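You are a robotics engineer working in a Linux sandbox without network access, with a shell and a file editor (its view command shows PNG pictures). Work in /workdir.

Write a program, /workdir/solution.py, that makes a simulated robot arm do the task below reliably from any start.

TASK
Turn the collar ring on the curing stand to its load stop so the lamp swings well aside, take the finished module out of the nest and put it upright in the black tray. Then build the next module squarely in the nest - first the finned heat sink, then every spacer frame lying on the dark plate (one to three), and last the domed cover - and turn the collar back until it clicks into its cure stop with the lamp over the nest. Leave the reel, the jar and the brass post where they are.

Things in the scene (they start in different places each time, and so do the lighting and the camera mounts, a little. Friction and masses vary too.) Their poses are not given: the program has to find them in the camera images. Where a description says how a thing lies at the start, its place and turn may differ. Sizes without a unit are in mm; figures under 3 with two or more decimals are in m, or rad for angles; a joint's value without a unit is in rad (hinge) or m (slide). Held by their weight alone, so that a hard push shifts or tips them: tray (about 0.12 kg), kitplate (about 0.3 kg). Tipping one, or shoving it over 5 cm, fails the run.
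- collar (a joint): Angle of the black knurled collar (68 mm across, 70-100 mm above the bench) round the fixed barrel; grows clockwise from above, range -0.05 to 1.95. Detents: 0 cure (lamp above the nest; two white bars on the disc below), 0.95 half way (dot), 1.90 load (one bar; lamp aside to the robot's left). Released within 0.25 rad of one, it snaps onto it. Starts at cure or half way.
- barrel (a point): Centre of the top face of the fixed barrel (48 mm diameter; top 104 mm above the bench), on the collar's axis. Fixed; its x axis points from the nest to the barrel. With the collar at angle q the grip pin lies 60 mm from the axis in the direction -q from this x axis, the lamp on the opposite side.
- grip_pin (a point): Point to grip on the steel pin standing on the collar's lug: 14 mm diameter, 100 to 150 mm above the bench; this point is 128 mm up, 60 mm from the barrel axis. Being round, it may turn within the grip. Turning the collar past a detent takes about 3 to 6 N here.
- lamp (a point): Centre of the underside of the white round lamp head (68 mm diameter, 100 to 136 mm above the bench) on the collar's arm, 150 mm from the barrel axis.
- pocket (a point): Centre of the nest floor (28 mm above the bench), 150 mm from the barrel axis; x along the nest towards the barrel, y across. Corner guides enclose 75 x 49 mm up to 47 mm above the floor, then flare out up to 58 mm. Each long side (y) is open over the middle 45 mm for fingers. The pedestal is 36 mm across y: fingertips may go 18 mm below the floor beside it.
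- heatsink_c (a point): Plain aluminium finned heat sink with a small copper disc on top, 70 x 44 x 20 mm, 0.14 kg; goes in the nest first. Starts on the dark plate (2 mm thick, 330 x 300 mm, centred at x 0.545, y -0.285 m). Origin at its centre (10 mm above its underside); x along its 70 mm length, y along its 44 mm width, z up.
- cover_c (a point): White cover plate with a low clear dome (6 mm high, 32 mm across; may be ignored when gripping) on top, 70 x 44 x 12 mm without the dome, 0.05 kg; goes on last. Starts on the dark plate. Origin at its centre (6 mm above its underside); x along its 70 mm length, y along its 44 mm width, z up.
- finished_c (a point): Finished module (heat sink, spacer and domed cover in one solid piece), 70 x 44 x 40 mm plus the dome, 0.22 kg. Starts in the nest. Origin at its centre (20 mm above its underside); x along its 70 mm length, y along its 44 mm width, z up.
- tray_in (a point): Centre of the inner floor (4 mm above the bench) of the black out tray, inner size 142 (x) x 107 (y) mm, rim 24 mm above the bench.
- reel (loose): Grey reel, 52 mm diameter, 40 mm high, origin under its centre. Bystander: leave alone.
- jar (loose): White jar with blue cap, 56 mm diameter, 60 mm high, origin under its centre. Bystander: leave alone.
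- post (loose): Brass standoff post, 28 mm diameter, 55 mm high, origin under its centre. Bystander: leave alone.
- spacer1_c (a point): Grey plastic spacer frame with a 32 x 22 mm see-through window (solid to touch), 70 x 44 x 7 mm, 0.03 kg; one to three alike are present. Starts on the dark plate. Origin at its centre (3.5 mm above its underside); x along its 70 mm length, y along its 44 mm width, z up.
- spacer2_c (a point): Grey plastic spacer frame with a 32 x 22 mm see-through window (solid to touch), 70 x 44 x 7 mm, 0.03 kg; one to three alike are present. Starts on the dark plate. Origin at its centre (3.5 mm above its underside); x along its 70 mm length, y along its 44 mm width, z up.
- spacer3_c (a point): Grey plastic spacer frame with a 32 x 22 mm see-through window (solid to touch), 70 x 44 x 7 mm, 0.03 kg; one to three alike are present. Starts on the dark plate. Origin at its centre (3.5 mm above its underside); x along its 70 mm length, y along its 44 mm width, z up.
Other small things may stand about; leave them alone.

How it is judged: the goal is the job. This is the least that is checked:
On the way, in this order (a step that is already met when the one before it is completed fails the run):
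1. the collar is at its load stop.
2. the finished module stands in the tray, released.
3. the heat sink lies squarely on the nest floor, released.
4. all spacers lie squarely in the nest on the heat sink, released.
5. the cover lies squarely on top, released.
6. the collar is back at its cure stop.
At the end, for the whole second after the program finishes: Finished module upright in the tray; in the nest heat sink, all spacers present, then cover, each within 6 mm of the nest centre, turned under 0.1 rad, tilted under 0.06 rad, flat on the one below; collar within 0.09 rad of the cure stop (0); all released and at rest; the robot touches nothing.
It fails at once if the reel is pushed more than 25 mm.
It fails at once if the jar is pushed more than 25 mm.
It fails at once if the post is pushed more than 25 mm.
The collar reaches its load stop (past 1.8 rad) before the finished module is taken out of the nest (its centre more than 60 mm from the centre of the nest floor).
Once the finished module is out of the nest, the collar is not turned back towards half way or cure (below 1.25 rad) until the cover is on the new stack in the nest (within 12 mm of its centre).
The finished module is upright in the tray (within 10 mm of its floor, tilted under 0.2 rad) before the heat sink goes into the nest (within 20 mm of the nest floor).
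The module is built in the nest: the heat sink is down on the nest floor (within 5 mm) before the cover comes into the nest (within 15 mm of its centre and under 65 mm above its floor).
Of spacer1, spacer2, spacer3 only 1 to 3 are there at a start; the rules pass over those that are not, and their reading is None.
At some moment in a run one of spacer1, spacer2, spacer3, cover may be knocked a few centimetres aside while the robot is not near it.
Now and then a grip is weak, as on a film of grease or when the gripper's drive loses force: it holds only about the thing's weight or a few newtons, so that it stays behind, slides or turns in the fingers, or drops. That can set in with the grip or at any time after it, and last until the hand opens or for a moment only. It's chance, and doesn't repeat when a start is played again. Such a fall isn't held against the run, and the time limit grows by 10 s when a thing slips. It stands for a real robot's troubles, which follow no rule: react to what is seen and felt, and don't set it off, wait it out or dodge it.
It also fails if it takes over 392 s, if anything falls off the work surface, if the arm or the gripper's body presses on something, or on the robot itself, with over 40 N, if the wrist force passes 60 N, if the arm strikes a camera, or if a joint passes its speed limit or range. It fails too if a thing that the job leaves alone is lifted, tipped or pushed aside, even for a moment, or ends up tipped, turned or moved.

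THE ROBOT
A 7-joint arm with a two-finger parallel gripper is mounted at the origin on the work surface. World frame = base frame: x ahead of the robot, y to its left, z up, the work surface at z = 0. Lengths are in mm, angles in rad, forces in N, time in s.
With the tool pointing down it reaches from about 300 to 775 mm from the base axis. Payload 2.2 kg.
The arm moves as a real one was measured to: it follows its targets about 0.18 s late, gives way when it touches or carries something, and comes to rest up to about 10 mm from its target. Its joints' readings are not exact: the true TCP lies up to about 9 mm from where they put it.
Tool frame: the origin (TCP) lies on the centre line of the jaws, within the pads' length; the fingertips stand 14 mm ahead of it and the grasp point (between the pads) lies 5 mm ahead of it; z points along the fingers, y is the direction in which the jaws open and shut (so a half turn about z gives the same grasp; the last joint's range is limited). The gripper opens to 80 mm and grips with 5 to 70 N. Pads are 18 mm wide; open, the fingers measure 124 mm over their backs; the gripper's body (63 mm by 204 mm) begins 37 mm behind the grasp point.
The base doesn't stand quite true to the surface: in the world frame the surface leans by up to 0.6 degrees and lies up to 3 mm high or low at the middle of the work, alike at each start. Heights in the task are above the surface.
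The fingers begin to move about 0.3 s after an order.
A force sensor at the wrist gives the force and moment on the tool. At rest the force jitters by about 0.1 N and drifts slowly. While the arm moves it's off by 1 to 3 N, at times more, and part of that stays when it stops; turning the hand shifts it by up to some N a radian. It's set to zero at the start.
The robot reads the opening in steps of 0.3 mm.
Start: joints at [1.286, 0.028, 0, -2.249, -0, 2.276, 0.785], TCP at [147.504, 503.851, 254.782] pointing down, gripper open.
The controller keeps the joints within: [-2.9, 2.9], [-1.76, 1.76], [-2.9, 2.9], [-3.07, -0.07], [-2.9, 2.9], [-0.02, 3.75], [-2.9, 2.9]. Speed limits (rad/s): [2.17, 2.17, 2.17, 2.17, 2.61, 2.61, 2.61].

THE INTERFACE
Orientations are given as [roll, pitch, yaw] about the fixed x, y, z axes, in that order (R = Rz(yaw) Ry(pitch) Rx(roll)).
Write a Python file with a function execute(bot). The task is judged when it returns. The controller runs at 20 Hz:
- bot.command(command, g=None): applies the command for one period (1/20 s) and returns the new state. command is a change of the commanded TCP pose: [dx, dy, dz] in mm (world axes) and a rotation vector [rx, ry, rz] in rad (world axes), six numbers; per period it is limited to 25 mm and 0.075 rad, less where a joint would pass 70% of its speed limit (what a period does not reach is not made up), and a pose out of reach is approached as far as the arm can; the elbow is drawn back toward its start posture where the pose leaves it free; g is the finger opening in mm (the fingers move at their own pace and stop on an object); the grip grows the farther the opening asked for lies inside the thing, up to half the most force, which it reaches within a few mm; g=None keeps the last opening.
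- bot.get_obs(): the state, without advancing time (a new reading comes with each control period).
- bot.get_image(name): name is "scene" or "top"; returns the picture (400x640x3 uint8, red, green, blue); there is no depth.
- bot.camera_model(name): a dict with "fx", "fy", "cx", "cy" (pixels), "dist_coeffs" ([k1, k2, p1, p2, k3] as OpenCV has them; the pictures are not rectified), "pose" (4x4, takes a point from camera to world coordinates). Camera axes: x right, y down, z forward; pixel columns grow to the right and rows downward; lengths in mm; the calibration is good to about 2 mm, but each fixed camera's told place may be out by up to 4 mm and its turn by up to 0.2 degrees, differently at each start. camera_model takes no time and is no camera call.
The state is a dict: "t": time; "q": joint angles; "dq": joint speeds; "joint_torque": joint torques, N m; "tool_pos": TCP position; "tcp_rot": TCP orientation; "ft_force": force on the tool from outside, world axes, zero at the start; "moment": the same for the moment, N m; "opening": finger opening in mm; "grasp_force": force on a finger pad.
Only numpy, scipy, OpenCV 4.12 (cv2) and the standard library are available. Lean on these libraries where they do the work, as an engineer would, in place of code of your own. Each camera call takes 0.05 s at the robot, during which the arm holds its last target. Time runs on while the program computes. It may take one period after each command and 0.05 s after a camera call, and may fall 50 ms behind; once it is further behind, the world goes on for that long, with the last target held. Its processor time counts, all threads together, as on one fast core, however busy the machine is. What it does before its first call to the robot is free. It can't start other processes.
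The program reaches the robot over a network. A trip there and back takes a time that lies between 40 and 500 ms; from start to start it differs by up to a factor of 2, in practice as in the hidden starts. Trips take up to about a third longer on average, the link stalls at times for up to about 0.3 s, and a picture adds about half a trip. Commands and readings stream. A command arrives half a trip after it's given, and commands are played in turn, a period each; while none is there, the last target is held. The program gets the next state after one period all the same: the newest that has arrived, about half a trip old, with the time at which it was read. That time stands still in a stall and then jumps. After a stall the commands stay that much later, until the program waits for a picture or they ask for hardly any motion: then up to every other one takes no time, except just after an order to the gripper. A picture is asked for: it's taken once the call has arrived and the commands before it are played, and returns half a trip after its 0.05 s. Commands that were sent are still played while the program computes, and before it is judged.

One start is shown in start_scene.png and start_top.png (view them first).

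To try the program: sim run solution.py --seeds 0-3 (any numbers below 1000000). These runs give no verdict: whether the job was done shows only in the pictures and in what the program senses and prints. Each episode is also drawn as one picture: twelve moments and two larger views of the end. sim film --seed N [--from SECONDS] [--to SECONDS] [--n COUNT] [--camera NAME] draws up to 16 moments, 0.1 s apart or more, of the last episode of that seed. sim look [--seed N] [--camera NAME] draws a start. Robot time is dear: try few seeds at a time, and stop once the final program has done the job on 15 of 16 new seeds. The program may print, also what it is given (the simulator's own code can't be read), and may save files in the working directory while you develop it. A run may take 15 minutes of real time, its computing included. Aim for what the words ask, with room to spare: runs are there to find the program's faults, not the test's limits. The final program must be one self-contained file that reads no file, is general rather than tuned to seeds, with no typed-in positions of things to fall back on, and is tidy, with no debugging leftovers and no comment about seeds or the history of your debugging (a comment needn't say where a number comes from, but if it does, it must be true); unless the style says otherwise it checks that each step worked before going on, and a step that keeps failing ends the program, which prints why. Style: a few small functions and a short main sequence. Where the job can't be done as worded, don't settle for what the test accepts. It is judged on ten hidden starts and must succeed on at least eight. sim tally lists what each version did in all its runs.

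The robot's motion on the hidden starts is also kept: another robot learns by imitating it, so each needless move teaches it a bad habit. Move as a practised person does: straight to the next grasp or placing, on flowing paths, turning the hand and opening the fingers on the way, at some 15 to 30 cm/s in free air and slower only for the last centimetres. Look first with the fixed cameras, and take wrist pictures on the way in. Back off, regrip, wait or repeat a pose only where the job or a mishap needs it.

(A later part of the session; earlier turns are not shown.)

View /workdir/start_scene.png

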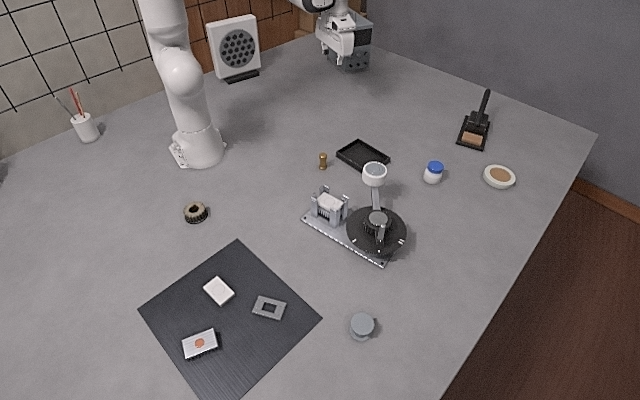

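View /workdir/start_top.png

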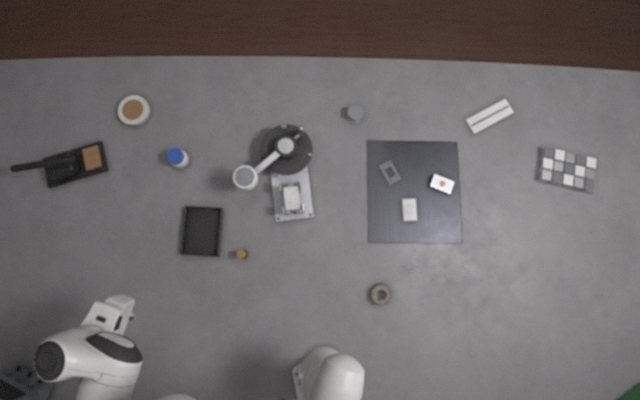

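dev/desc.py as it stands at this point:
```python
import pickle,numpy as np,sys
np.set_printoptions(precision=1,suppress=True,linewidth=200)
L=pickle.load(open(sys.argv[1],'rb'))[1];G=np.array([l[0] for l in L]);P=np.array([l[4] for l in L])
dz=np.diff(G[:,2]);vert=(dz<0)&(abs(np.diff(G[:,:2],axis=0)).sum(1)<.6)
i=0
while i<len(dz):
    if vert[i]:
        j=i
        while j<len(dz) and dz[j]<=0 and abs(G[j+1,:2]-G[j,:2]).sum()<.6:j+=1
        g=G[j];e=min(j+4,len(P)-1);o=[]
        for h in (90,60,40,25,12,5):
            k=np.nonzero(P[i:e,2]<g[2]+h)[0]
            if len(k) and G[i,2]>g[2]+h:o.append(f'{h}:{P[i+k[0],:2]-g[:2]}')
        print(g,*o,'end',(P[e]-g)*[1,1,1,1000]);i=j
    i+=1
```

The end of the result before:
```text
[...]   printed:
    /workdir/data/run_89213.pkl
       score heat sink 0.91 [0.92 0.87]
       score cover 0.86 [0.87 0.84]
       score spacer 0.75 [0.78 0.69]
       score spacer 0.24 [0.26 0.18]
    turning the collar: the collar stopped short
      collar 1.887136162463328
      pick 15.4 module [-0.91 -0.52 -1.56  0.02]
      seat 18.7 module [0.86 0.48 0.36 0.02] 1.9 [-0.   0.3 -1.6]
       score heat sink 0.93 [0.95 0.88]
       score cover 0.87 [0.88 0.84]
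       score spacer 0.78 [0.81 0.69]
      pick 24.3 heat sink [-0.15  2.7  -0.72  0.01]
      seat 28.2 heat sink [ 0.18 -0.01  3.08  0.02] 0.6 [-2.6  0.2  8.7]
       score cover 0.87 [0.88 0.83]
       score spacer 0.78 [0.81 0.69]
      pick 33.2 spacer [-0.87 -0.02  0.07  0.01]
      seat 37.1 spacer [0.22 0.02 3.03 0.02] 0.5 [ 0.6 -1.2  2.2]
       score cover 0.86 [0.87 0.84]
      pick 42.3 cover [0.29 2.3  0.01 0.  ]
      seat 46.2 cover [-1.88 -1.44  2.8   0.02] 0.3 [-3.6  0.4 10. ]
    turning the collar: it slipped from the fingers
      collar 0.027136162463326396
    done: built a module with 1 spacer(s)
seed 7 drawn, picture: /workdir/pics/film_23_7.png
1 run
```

View /workdir/pics/film_23_7.png

```bash
cd /workdir/dev; python3 desc.py ../data/run_89213.pkl; cat > show.py <<'E'
import pickle,numpy as np,sys
np.set_printoptions(precision=1,suppress=True,linewidth=200)
L=pickle.load(open(sys.argv[1],'rb'))[1];a,b=map(float,sys.argv[2:4]);n=int(sys.argv[4]) if len(sys.argv)>4 else 2
for i,(g,w,wd,o,p,s) in enumerate(L):
    if a<=o['t']<=b and i%n==0: print('%.2f'%o['t'],g[:3],p[:3],'%.2f %.2f'%(g[3],p[3]),'%.0f %.1f %.1f'%(wd,o['opening'],o['grasp_force']),o['ft_force'])
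E
python3 show.py ../data/run_89213.pkl 4.5 10; echo; python3 show.py ../data/run_89213.pkl 44 46.5;echo; python3 show.py ../data/run_89213.pkl 50 55
```

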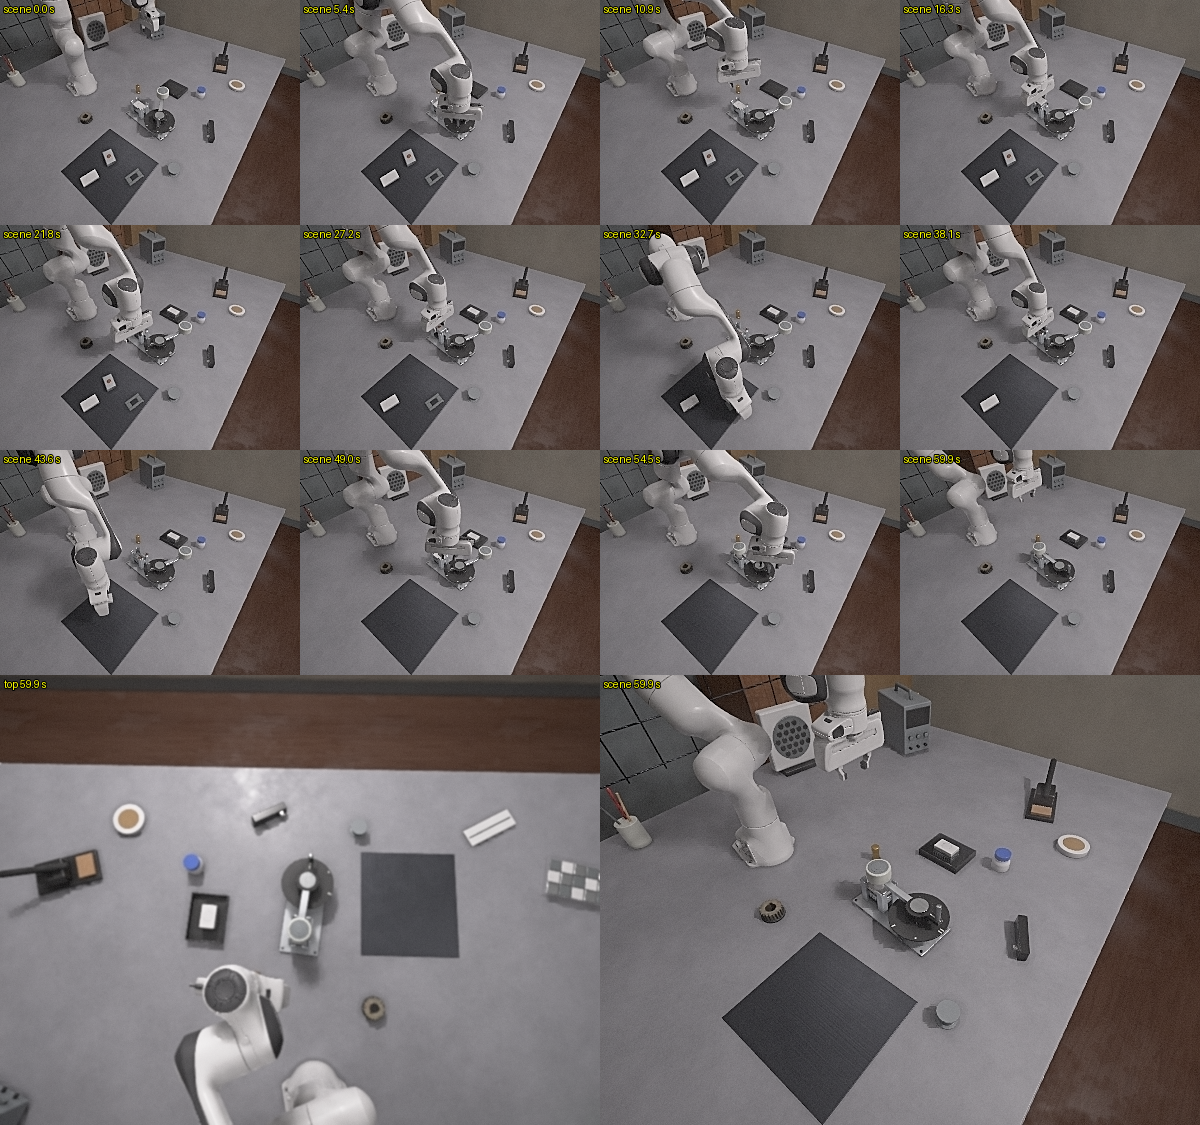

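```text
[618.9 -18.5 119.   -1.1] 40:[-5.9  1.3] 25:[-3.3 -1.1] 12:[-2.2 -0.3] 5:[-1.8  0.3] end [-1.4  1.2 -3.7 44.2]
[440.6  51.   50.   -0.1] 60:[-3.3  3.8] 40:[-2.   2.5] 25:[0.1 0.8] 12:[-0.7 -0.3] 5:[-0.8 -0.6] end [-0.9 -0.5 -1.6 18.5]
[482.1 343.3  21.9  -0.1] 40:[-1.8 -7.3] 25:[-2.1 -2.2] 12:[-1.5 -2.8] 5:[-1.5 -3. ] end [ 1.1 -3.8  3.1 21.3]
[ 510.  -255.    15.    -0.4] 40:[-0.8  4.3] 25:[-1.1  1.1] 12:[-1.   0.8] 5:[-0.5  1.6] end [ 0.   2.6 -0.7 18.3]
[439.4  51.2  37.8  -0.1] 60:[-1.5  0.2] 40:[-2.3 -0.7] 25:[-3.5 -0.5] 12:[-2.1 -0.2] 5:[-1.8 -0.1] end [-1.4 -0.3 -1.5 20.7]
[ 661.7 -251.7    4.     1.3] 40:[-0.7  6.9] 25:[-0.4  3.8] 12:[0.  1.9] 5:[-0.3  1. ] end [-0.9 -0.1  0.1  9.3]
[440.4  51.1  47.6  -0.1] 60:[ 2.2 -4.4] 40:[ 0.2 -1.9] 25:[-0.9 -1.5] 12:[-2.1 -1. ] 5:[-1.5 -0.5] end [-1.4 -0.3 -1.7 20.5]
[ 511.7 -373.6    5.     1.3] 40:[-0.1  9.7] 25:[0.5 3.2] 12:[0.8 2.9] 5:[0.9 3. ] end [0.3 2.3 0.  1.8]
[442.9  50.8  55.5  -0.1] 60:[  26.3 -157. ] 40:[  26.3 -157. ] 25:[-1.8 -2. ] 12:[-2.4 -1.8] 5:[-1.9 -1.4] end [-1.4 -0.5 -1.6 21.5]
[564.6 -20.6 119.   -1.1] 40:[-70.   42.6] 25:[-3.1 -0.7] 12:[-2.5 -1.5] 5:[-2.1 -1.3] end [-1.8 -0.4 -1.3 29.2]
4.58 [618.9 -18.5 119. ] [616.3 -19.7 138.4] -1.06 -1.03 40 40.0 0.0 [-0.5 -0.  -0.1]
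4.68 [618.9 -18.5 119. ] [616.5 -19.4 133.8] -1.06 -1.03 40 40.0 0.0 [ 0.3 -0.6 -0.1]
4.80 [618.9 -18.5 119. ] [616.7 -18.8 128.4] -1.06 -1.03 40 40.0 0.0 [-0.9  0.1  1. ]
4.89 [618.9 -18.5 119. ] [617.  -18.4 124.3] -1.06 -1.03 40 40.0 0.0 [-1.  -0.5 -0.1]
5.00 [618.9 -18.5 119. ] [617.3 -18.  120.5] -1.06 -1.03 40 40.0 0.0 [-0.1 -0.1  0.6]
5.08 [618.9 -18.5 119. ] [617.4 -17.6 118.8] -1.06 -1.03 12 40.0 0.0 [-0.3  0.2  0.2]
5.18 [618.9 -18.5 119. ] [617.5 -17.3 117.9] -1.06 -1.03 12 40.0 0.0 [ 0.  -0.7 -0.2]
5.30 [618.9 -18.5 119. ] [617.5 -16.9 117.4] -1.06 -1.03 12 40.0 0.0 [-0.4 -0.7 -0.1]
5.39 [618.9 -18.5 119. ] [617.4 -16.7 116.9] -1.06 -1.03 12 40.0 0.0 [-0.1 -0.6  0. ]
5.48 [618.9 -18.5 119. ] [617.5 -16.7 116.6] -1.06 -1.03 12 40.0 0.0 [-0.2 -0.3 -0.2]
5.58 [618.9 -18.5 119. ] [617.4 -16.8 116.3] -1.06 -1.03 12 38.9 0.0 [-0.2 -0.  -0.2]
5.69 [618.9 -18.5 119. ] [617.5 -16.9 115.9] -1.06 -1.02 12 30.0 0.0 [ 0.1 -0.5 -0.1]
5.75 [618.9 -18.5 119. ] [617.4 -17.  115.7] -1.06 -1.02 12 24.2 0.0 [-0.2 -0.3  0.3]
5.90 [618.9 -18.5 119. ] [617.4 -17.3 115.2] -1.06 -1.02 12 13.5 35.0 [-0.6  1.6  2.7]
6.00 [614.4 -20.7 119. ] [617.5 -17.3 115.2] -1.06 -1.02 12 13.5 35.0 [-1.1 -0.3  2.6]
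6.08 [604.9 -24.1 119. ] [617.5 -17.2 115.2] -1.06 -1.02 12 13.5 35.0 [-1.2 -0.5  2.7]
6.19 [594.9 -25.9 119. ] [617.5 -17.2 115.2] -1.06 -1.02 12 13.5 35.0 [-1.3 -0.3  2.9]
6.29 [584.8 -25.9 119. ] [617.5 -17.3 115.3] -1.06 -1.02 12 13.5 35.0 [-1.4 -0.1  2.8]
6.39 [574.8 -24.2 119. ] [617.5 -17.2 115.3] -1.06 -1.02 12 13.5 35.0 [-0.8  0.5  1.9]
6.49 [565.2 -20.9 119. ] [616.8 -17.7 115.3] -1.06 -1.02 12 13.5 35.0 [2.7 1.7 0.2]
6.56 [560.7 -18.7 119. ] [615.7 -18.3 115.3] -1.06 -1.02 12 13.5 35.0 [ 6.9  2.1 -2.6]
6.68 [560.7 -18.7 119. ] [612.4 -20.1 115.2] -1.06 -1.03 12 13.5 35.1 [11.5  0.2 -4.9]
6.78 [560.7 -18.7 119. ] [607.2 -22.8 115.2] -1.06 -1.04 12 13.5 35.1 [12.2 -2.  -5.3]
6.88 [560.7 -18.7 119. ] [600.1 -25.5 115.2] -1.06 -1.04 12 13.5 35.0 [12.3 -3.6 -5.8]
6.99 [560.7 -18.7 119. ] [591.  -27.5 115.2] -1.06 -1.05 12 13.5 35.0 [ 9.6 -4.7 -4.4]
7.09 [560.7 -18.7 119. ] [582.3 -27.6 115.3] -1.06 -1.06 12 13.5 35.0 [ 6.  -3.1 -4.8]
7.20 [560.7 -18.7 119. ] [575.2 -26.  115.3] -1.06 -1.07 12 13.5 35.0 [ 5.2 -3.3 -4. ]
7.29 [560.7 -18.7 119. ] [571.8 -24.8 115.3] -1.06 -1.07 12 13.5 35.0 [ 5.9 -3.4 -3.5]
7.40 [560.7 -18.7 119. ] [569.8 -24.1 115.2] -1.06 -1.07 12 13.5 35.0 [ 5.5 -3.4 -4.2]
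7.49 [560.7 -18.7 119. ] [569.2 -23.8 115.2] -1.06 -1.07 12 13.5 35.0 [ 5.8 -3.2 -3.9]
7.59 [560.7 -18.7 119. ] [569.  -23.7 115.2] -1.06 -1.07 12 13.5 35.0 [ 5.7 -3.4 -3.6]
7.67 [560.7 -18.7 119. ] [569.  -23.7 115.2] -1.06 -1.07 12 13.5 35.0 [ 5.9 -3.4 -3.7]
7.76 [560.7 -18.7 119. ] [569.  -23.7 115.2] -1.06 -1.07 12 13.5 35.0 [ 5.5 -3.3 -3.5]
7.90 [560.7 -18.7 119. ] [569.  -23.7 115.2] -1.06 -1.07 12 13.5 35.0 [ 5.5 -3.2 -3.9]
8.00 [560.7 -18.7 119. ] [569.1 -23.7 115.3] -1.06 -1.07 12 13.5 35.0 [ 5.5 -3.4 -3.6]
8.07 [569.1 -23.7 115.2] [569.  -23.7 115.2] -1.06 -1.07 12 13.5 35.0 [ 5.6 -3.3 -3.6]
8.20 [569.1 -23.7 115.2] [569.  -23.7 115.2] -1.06 -1.07 62 13.5 35.0 [ 5.6 -3.2 -3.7]
8.30 [569.1 -23.7 115.2] [569.  -23.7 115.2] -1.06 -1.07 62 13.5 35.0 [ 5.5 -3.3 -3.8]
8.39 [569.1 -23.7 115.2] [569.1 -23.7 115.3] -1.06 -1.07 62 13.5 35.0 [ 5.4 -3.2 -3.7]
8.49 [569.1 -23.7 115.2] [569.1 -23.8 115.2] -1.06 -1.07 62 13.5 35.0 [ 5.2 -1.4 -3. ]
8.58 [569.1 -23.7 115.2] [569.2 -23.8 115.2] -1.06 -1.07 62 13.5 35.0 [ 5.  -1.3 -1.4]
8.68 [569.1 -23.7 115.2] [569.3 -23.9 115.2] -1.06 -1.07 62 14.1 0.0 [ 0.5 -0.7  0.5]
8.79 [569.1 -23.7 115.2] [568.9 -22.6 115. ] -1.06 -1.07 62 23.3 0.0 [-0.6 -0.5  0.2]
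8.88 [569.1 -23.7 115.2] [569.  -21.2 115. ] -1.06 -1.06 62 32.5 0.0 [ 0.3 -0.5 -0. ]
9.00 [569.1 -23.7 115.2] [569.  -20.5 115. ] -1.06 -1.06 62 44.1 0.0 [-0.   0.  -0.1]
9.10 [569.1 -23.7 115.2] [569.  -20.6 114.9] -1.06 -1.06 62 54.1 0.0 [ 0.1 -0.3 -0.5]
9.19 [569.1 -23.7 127.4] [569.  -20.9 114.9] -1.06 -1.06 62 60.8 0.0 [ 0.1  0.  -0.1]
9.29 [569.1 -23.7 139.5] [569.  -21.1 114.9] -1.06 -1.06 62 61.9 0.0 [-0.2 -0.3 -0.3]
9.40 [569.1 -23.7 151.6] [568.9 -21.1 114.8] -1.06 -1.06 62 61.9 0.0 [-0.3 -0.3 -0.1]
9.49 [569.1 -23.7 163.7] [568.9 -21.1 114.9] -1.06 -1.06 62 61.9 0.0 [-0.  -0.2  0.1]
9.58 [569.1 -23.7 175.8] [568.8 -21.1 115.6] -1.06 -1.06 62 61.9 0.0 [ 0.1  0.2 -0.9]
9.70 [569.1 -23.7 187.9] [567.8 -20.8 120.8] -1.06 -1.06 62 61.9 0.0 [-0.2  0.1 -0.8]
9.80 [569.1 -23.7 200. ] [566.3 -20.2 129.7] -1.06 -1.06 62 61.9 0.0 [-0.6 -0.1 -1.1]
9.89 [547.4 -11.  202.3] [564.8 -19.8 140.1] -0.99 -1.06 62 61.9 0.0 [ 0.7 -0.3 -0.5]
10.00 [525.7   1.7 204.6] [564.5 -19.4 153.5] -0.92 -1.06 62 61.9 0.0 [ 0.3  0.6 -0.3]

44.00 [454.4 -20.  117. ] [ 477.7 -180.2   77.9] 0.12 0.66 36 43.8 35.0 [-0.9  0.6 -1.8]
44.14 [450.5   3.6 117. ] [ 473.8 -146.2   85.5] 0.04 0.55 36 43.8 35.0 [ 0.5 -1.9 -0.5]
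44.23 [446.7  27.2 117. ] [ 471.5 -125.    90.7] -0.04 0.48 36 43.8 35.0 [-0.7 -0.9 -3.2]
44.30 [442.9  50.8 117. ] [ 469.2 -106.3   95.4] -0.11 0.42 36 43.8 35.0 [-0.8 -1.1 -0.5]
44.44 [442.9  50.8 112.1] [463.7 -71.8 104. ] -0.11 0.30 36 43.8 35.0 [-0.8 -0.2  1. ]
44.54 [442.9  50.8 107.2] [459.5 -49.2 109.6] -0.11 0.22 36 43.8 35.0 [0.3 0.9 0.4]
44.63 [442.9  50.8 102.3] [455.9 -30.1 113.4] -0.11 0.16 36 43.8 35.0 [ 0.1 -0.1  1.4]
44.74 [442.9  50.8  97.3] [452.   -7.4 115.7] -0.11 0.08 36 43.8 35.0 [ 0.9  0.1 -1.1]
44.84 [442.9  50.8  92.4] [448.3  14.1 116. ] -0.11 0.01 36 43.8 35.0 [-0.2  1.4 -1.2]
44.92 [442.9  50.8  87.5] [445.5  29.1 115.2] -0.11 -0.04 36 43.8 35.0 [-1.4  1.1 -0.8]
45.02 [442.9  50.8  82.6] [443.2  39.3 113.9] -0.11 -0.08 36 43.8 35.0 [-1.   1.9 -1.1]
45.13 [442.9  50.8  77.7] [442.5  44.4 110.6] -0.11 -0.09 36 43.8 35.0 [ 0.2  0.  -0.2]
45.23 [442.9  50.8  72.7] [442.6  46.5 105.5] -0.11 -0.09 36 43.8 35.0 [ 0.3 -0.2  0.4]
45.31 [442.9  50.8  67.8] [442.4  47.6 101. ] -0.11 -0.09 36 43.8 35.0 [-0.3  0.6  0.2]
45.44 [442.9  50.8  62.9] [441.9  48.5  93. ] -0.11 -0.09 36 43.8 35.0 [-0.3 -1.5  0.1]
45.49 [442.9  50.8  58. ] [441.7  48.6  90.3] -0.11 -0.09 36 43.8 35.0 [-0.2 -1.  -1.2]
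45.64 [442.9  50.8  55.5] [441.3  48.7  82.7] -0.11 -0.09 36 43.8 35.0 [ 0.6 -1.5 -0.2]
45.72 [442.9  50.8  55.5] [441.1  48.7  79.1] -0.11 -0.09 36 43.8 35.0 [ 0.3 -0.9 -0.5]
45.83 [442.9  50.8  55.5] [440.7  48.8  74. ] -0.11 -0.09 36 43.8 35.0 [-0.1 -0.1  0. ]
45.92 [442.9  50.8  55.5] [440.4  48.9  69.7] -0.11 -0.09 36 43.8 35.0 [ 1.2 -0.4 -0.1]
46.03 [442.9  50.8  55.5] [440.5  49.   64.4] -0.11 -0.09 36 43.8 35.0 [0.6 0.2 0.7]
46.09 [442.9  50.8  55.5] [440.6  49.1  61.8] -0.11 -0.10 36 43.8 35.0 [ 0.9 -0.   0.1]
46.24 [442.9  50.8  55.5] [442.7  49.6  58.9] -0.11 -0.09 62 43.8 35.0 [-0.2 -0.5  2.1]
46.33 [442.9  50.8  55.5] [443.2  49.7  58.7] -0.11 -0.09 62 43.8 35.0 [-0.9 -0.3  2.8]
46.44 [442.9  50.8  55.5] [443.3  49.9  58.6] -0.11 -0.09 62 43.8 35.0 [-1.1 -0.8  3.4]

50.03 [564.6 -20.6 119. ] [562.6 -21.8 118.1] -1.06 -1.03 12 40.0 0.0 [-0.1 -0.6 -0. ]
50.13 [564.6 -20.6 119. ] [562.5 -21.7 117.9] -1.06 -1.03 12 40.0 0.0 [-0.3 -0.8  0.1]
50.23 [564.6 -20.6 119. ] [562.5 -21.6 117.9] -1.06 -1.03 12 40.0 0.0 [-0.3 -0.5  0. ]
50.32 [564.6 -20.6 119. ] [562.5 -21.6 117.9] -1.06 -1.03 12 40.0 0.0 [-0.2 -0.6  0. ]
50.39 [564.6 -20.6 119. ] [562.5 -21.5 117.9] -1.06 -1.03 12 39.7 0.0 [-0.5 -0.4  0.2]
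50.53 [564.6 -20.6 119. ] [562.5 -21.3 117.8] -1.06 -1.03 12 28.2 0.0 [-0.3 -0.3  0.3]
50.63 [564.6 -20.6 119. ] [562.5 -21.3 117.8] -1.06 -1.03 12 18.4 0.0 [-0.5 -0.4  0.3]
50.73 [564.6 -20.6 119. ] [562.7 -21.  117.8] -1.06 -1.03 12 13.5 34.9 [ 0.6  1.9 -0.4]
50.84 [569.3 -22.5 119. ] [562.8 -21.  117.7] -1.06 -1.03 12 13.5 34.9 [-1.5 -0.5  2.3]
50.92 [579.1 -25.2 119. ] [562.8 -21.  117.7] -1.06 -1.04 12 13.5 34.9 [-1.8 -0.6  2.6]
51.04 [589.2 -26.1 119. ] [562.8 -21.  117.7] -1.06 -1.04 12 13.5 34.9 [-2.1 -0.3  3.2]
51.12 [599.3 -25.3 119. ] [562.7 -21.  117.7] -1.06 -1.04 12 13.5 34.9 [-1.8 -0.3  4. ]
51.24 [609.1 -22.8 119. ] [562.9 -21.  117.8] -1.06 -1.04 12 13.5 34.9 [-1.9  0.2  2. ]
51.32 [618.4 -18.7 119. ] [563.4 -21.2 117.9] -1.06 -1.04 12 13.5 34.9 [-4.8  0.8  1.5]
51.42 [626.9 -13.1 119. ] [565.2 -22.1 117.9] -1.06 -1.04 12 13.5 35.0 [-9.1 -0.9  1. ]
51.54 [634.3  -6.2 119. ] [570.4 -24.4 117.8] -1.06 -1.04 12 13.5 35.1 [-11.6  -2.2   0.9]
51.64 [640.4   1.9 119. ] [577.5 -26.7 117.7] -1.06 -1.05 12 13.5 35.0 [-11.7  -3.8   2. ]
51.74 [645.   10.9 119. ] [586.1 -28.4 117.7] -1.06 -1.05 12 13.5 34.9 [-9.8 -6.3  0.2]
51.82 [648.1  20.6 119. ] [593.8 -29.1 117.7] -1.06 -1.04 12 13.5 34.9 [-8.1 -7.8  1.2]
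51.93 [649.5  30.6 119. ] [607.2 -28.1 117.8] -1.06 -1.04 12 13.5 34.9 [-6.1 -6.6  1.8]
52.02 [649.5  30.6 119. ] [617.3 -25.3 117.8] -1.06 -1.04 12 13.5 34.9 [-4.8 -7.5  3.5]
52.11 [649.5  30.6 119. ] [624.7 -22.  117.9] -1.06 -1.03 12 13.5 35.0 [-5.7 -8.4  0.5]
52.24 [649.5  30.6 119. ] [633.3 -16.4 118. ] -1.06 -1.03 12 13.5 35.0 [ -5.  -11.7  -0.3]
52.34 [649.5  30.6 119. ] [638.8 -11.6 118. ] -1.06 -1.03 12 13.5 34.9 [ -2.3 -12.9  -0.3]
52.42 [649.5  30.6 119. ] [642.6  -7.5 118.1] -1.06 -1.03 12 13.2 34.9 [ -0.3 -12.5  -0.6]
52.52 [649.5  30.6 119. ] [647.1  -1.2 118.2] -1.06 -1.03 12 13.0 35.1 [  1.7 -10.4  -0.8]
52.63 [649.5  30.6 119. ] [651.    6.6 118.2] -1.06 -1.03 12 12.7 23.8 [ 4.  -5.3 -0.7]
52.73 [652.4  10.4 118.3] [653.4  14.1 118.3] -1.06 -1.04 12 12.4 10.5 [ 5.1 -2.7 -1.8]
52.83 [652.4  10.4 118.3] [654.3  19.1 118.4] -1.06 -1.04 62 12.1 5.6 [ 1.6 -7.3  0.3]
52.92 [652.4  10.4 118.3] [654.3  19.  118.4] -1.06 -1.04 62 12.1 5.1 [ 1.9 -4.8 -0.2]
53.03 [652.4  10.4 118.3] [654.3  18.3 118.4] -1.06 -1.04 62 12.1 3.1 [ 1.3  1.1 -0.4]
53.14 [652.4  10.4 118.3] [654.1  15.5 118.3] -1.06 -1.05 62 12.1 1.7 [0.9 1.  0.4]
53.22 [652.4  10.4 118.3] [654.   13.4 118.3] -1.06 -1.05 62 12.1 0.6 [ 0.9  0.4 -0.2]
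53.32 [652.4  10.4 118.3] [653.4  11.6 118. ] -1.06 -1.05 62 17.6 0.0 [-0.4 -0.9 -0.2]
53.44 [652.4  10.4 118.3] [652.9  10.8 117.7] -1.06 -1.05 62 29.4 0.0 [-0.1 -0.1 -0.2]
53.52 [652.4  10.4 118.3] [652.8  10.8 117.7] -1.06 -1.05 62 37.7 0.0 [-0.3 -0.1 -0. ]
53.63 [652.4  10.4 118.3] [652.7  10.8 117.7] -1.06 -1.05 62 48.4 0.0 [-0.5 -0.2  0. ]
53.73 [652.4  10.4 124.5] [652.7  10.8 117.7] -1.06 -1.05 62 58.5 0.0 [-0.1 -0.4  0.2]
53.83 [652.4  10.4 137.1] [652.7  10.8 117.7] -1.06 -1.05 62 61.3 0.0 [-0.4 -0.2  0.2]
53.93 [652.4  10.4 149.7] [652.7  10.8 117.7] -1.06 -1.05 62 61.9 0.0 [-0.3 -0.1  0.2]
54.02 [652.4  10.4 162.3] [652.7  10.7 117.7] -1.06 -1.05 62 61.9 0.0 [-0.3  0.1  0.2]
54.13 [652.4  10.4 174.8] [653.2  10.8 118.4] -1.06 -1.05 62 61.9 0.0 [-0.3 -0.1 -0.3]
54.23 [652.4  10.4 187.4] [653.6  10.8 122.7] -1.06 -1.05 62 61.9 0.0 [ 0.4  0.8 -1.3]
54.31 [652.4  10.4 200. ] [653.2  10.8 129.7] -1.06 -1.05 62 61.9 0.0 [-0.6  0.1 -1.5]
54.44 [629.   19.6 201.9] [651.8  10.8 146.8] -1.01 -1.05 62 61.9 0.0 [ 0.5  1.7 -0.5]
54.54 [605.6  28.8 203.8] [650.7  10.9 160.6] -0.95 -1.05 62 61.9 0.0 [-0.1 -0.1  0.1]
54.62 [582.2  38.  205.6] [650.2  10.9 170.8] -0.89 -1.06 62 61.9 0.0 [-0.2  0.1  0.4]
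54.73 [558.9  47.2 207.5] [648.5  11.6 184.1] -0.83 -1.05 62 61.9 0.0 [ 1.9 -1.4 -0.4]
54.82 [535.5  56.5 209.4] [644.3  14.2 192.6] -0.77 -1.03 62 61.9 0.0 [ 2.9 -2.4 -0.5]
54.82 [512.1  65.7 211.3] [644.3  14.2 192.6] -0.71 -1.03 62 61.9 0.0 [ 2.9 -2.4 -0.5]
```

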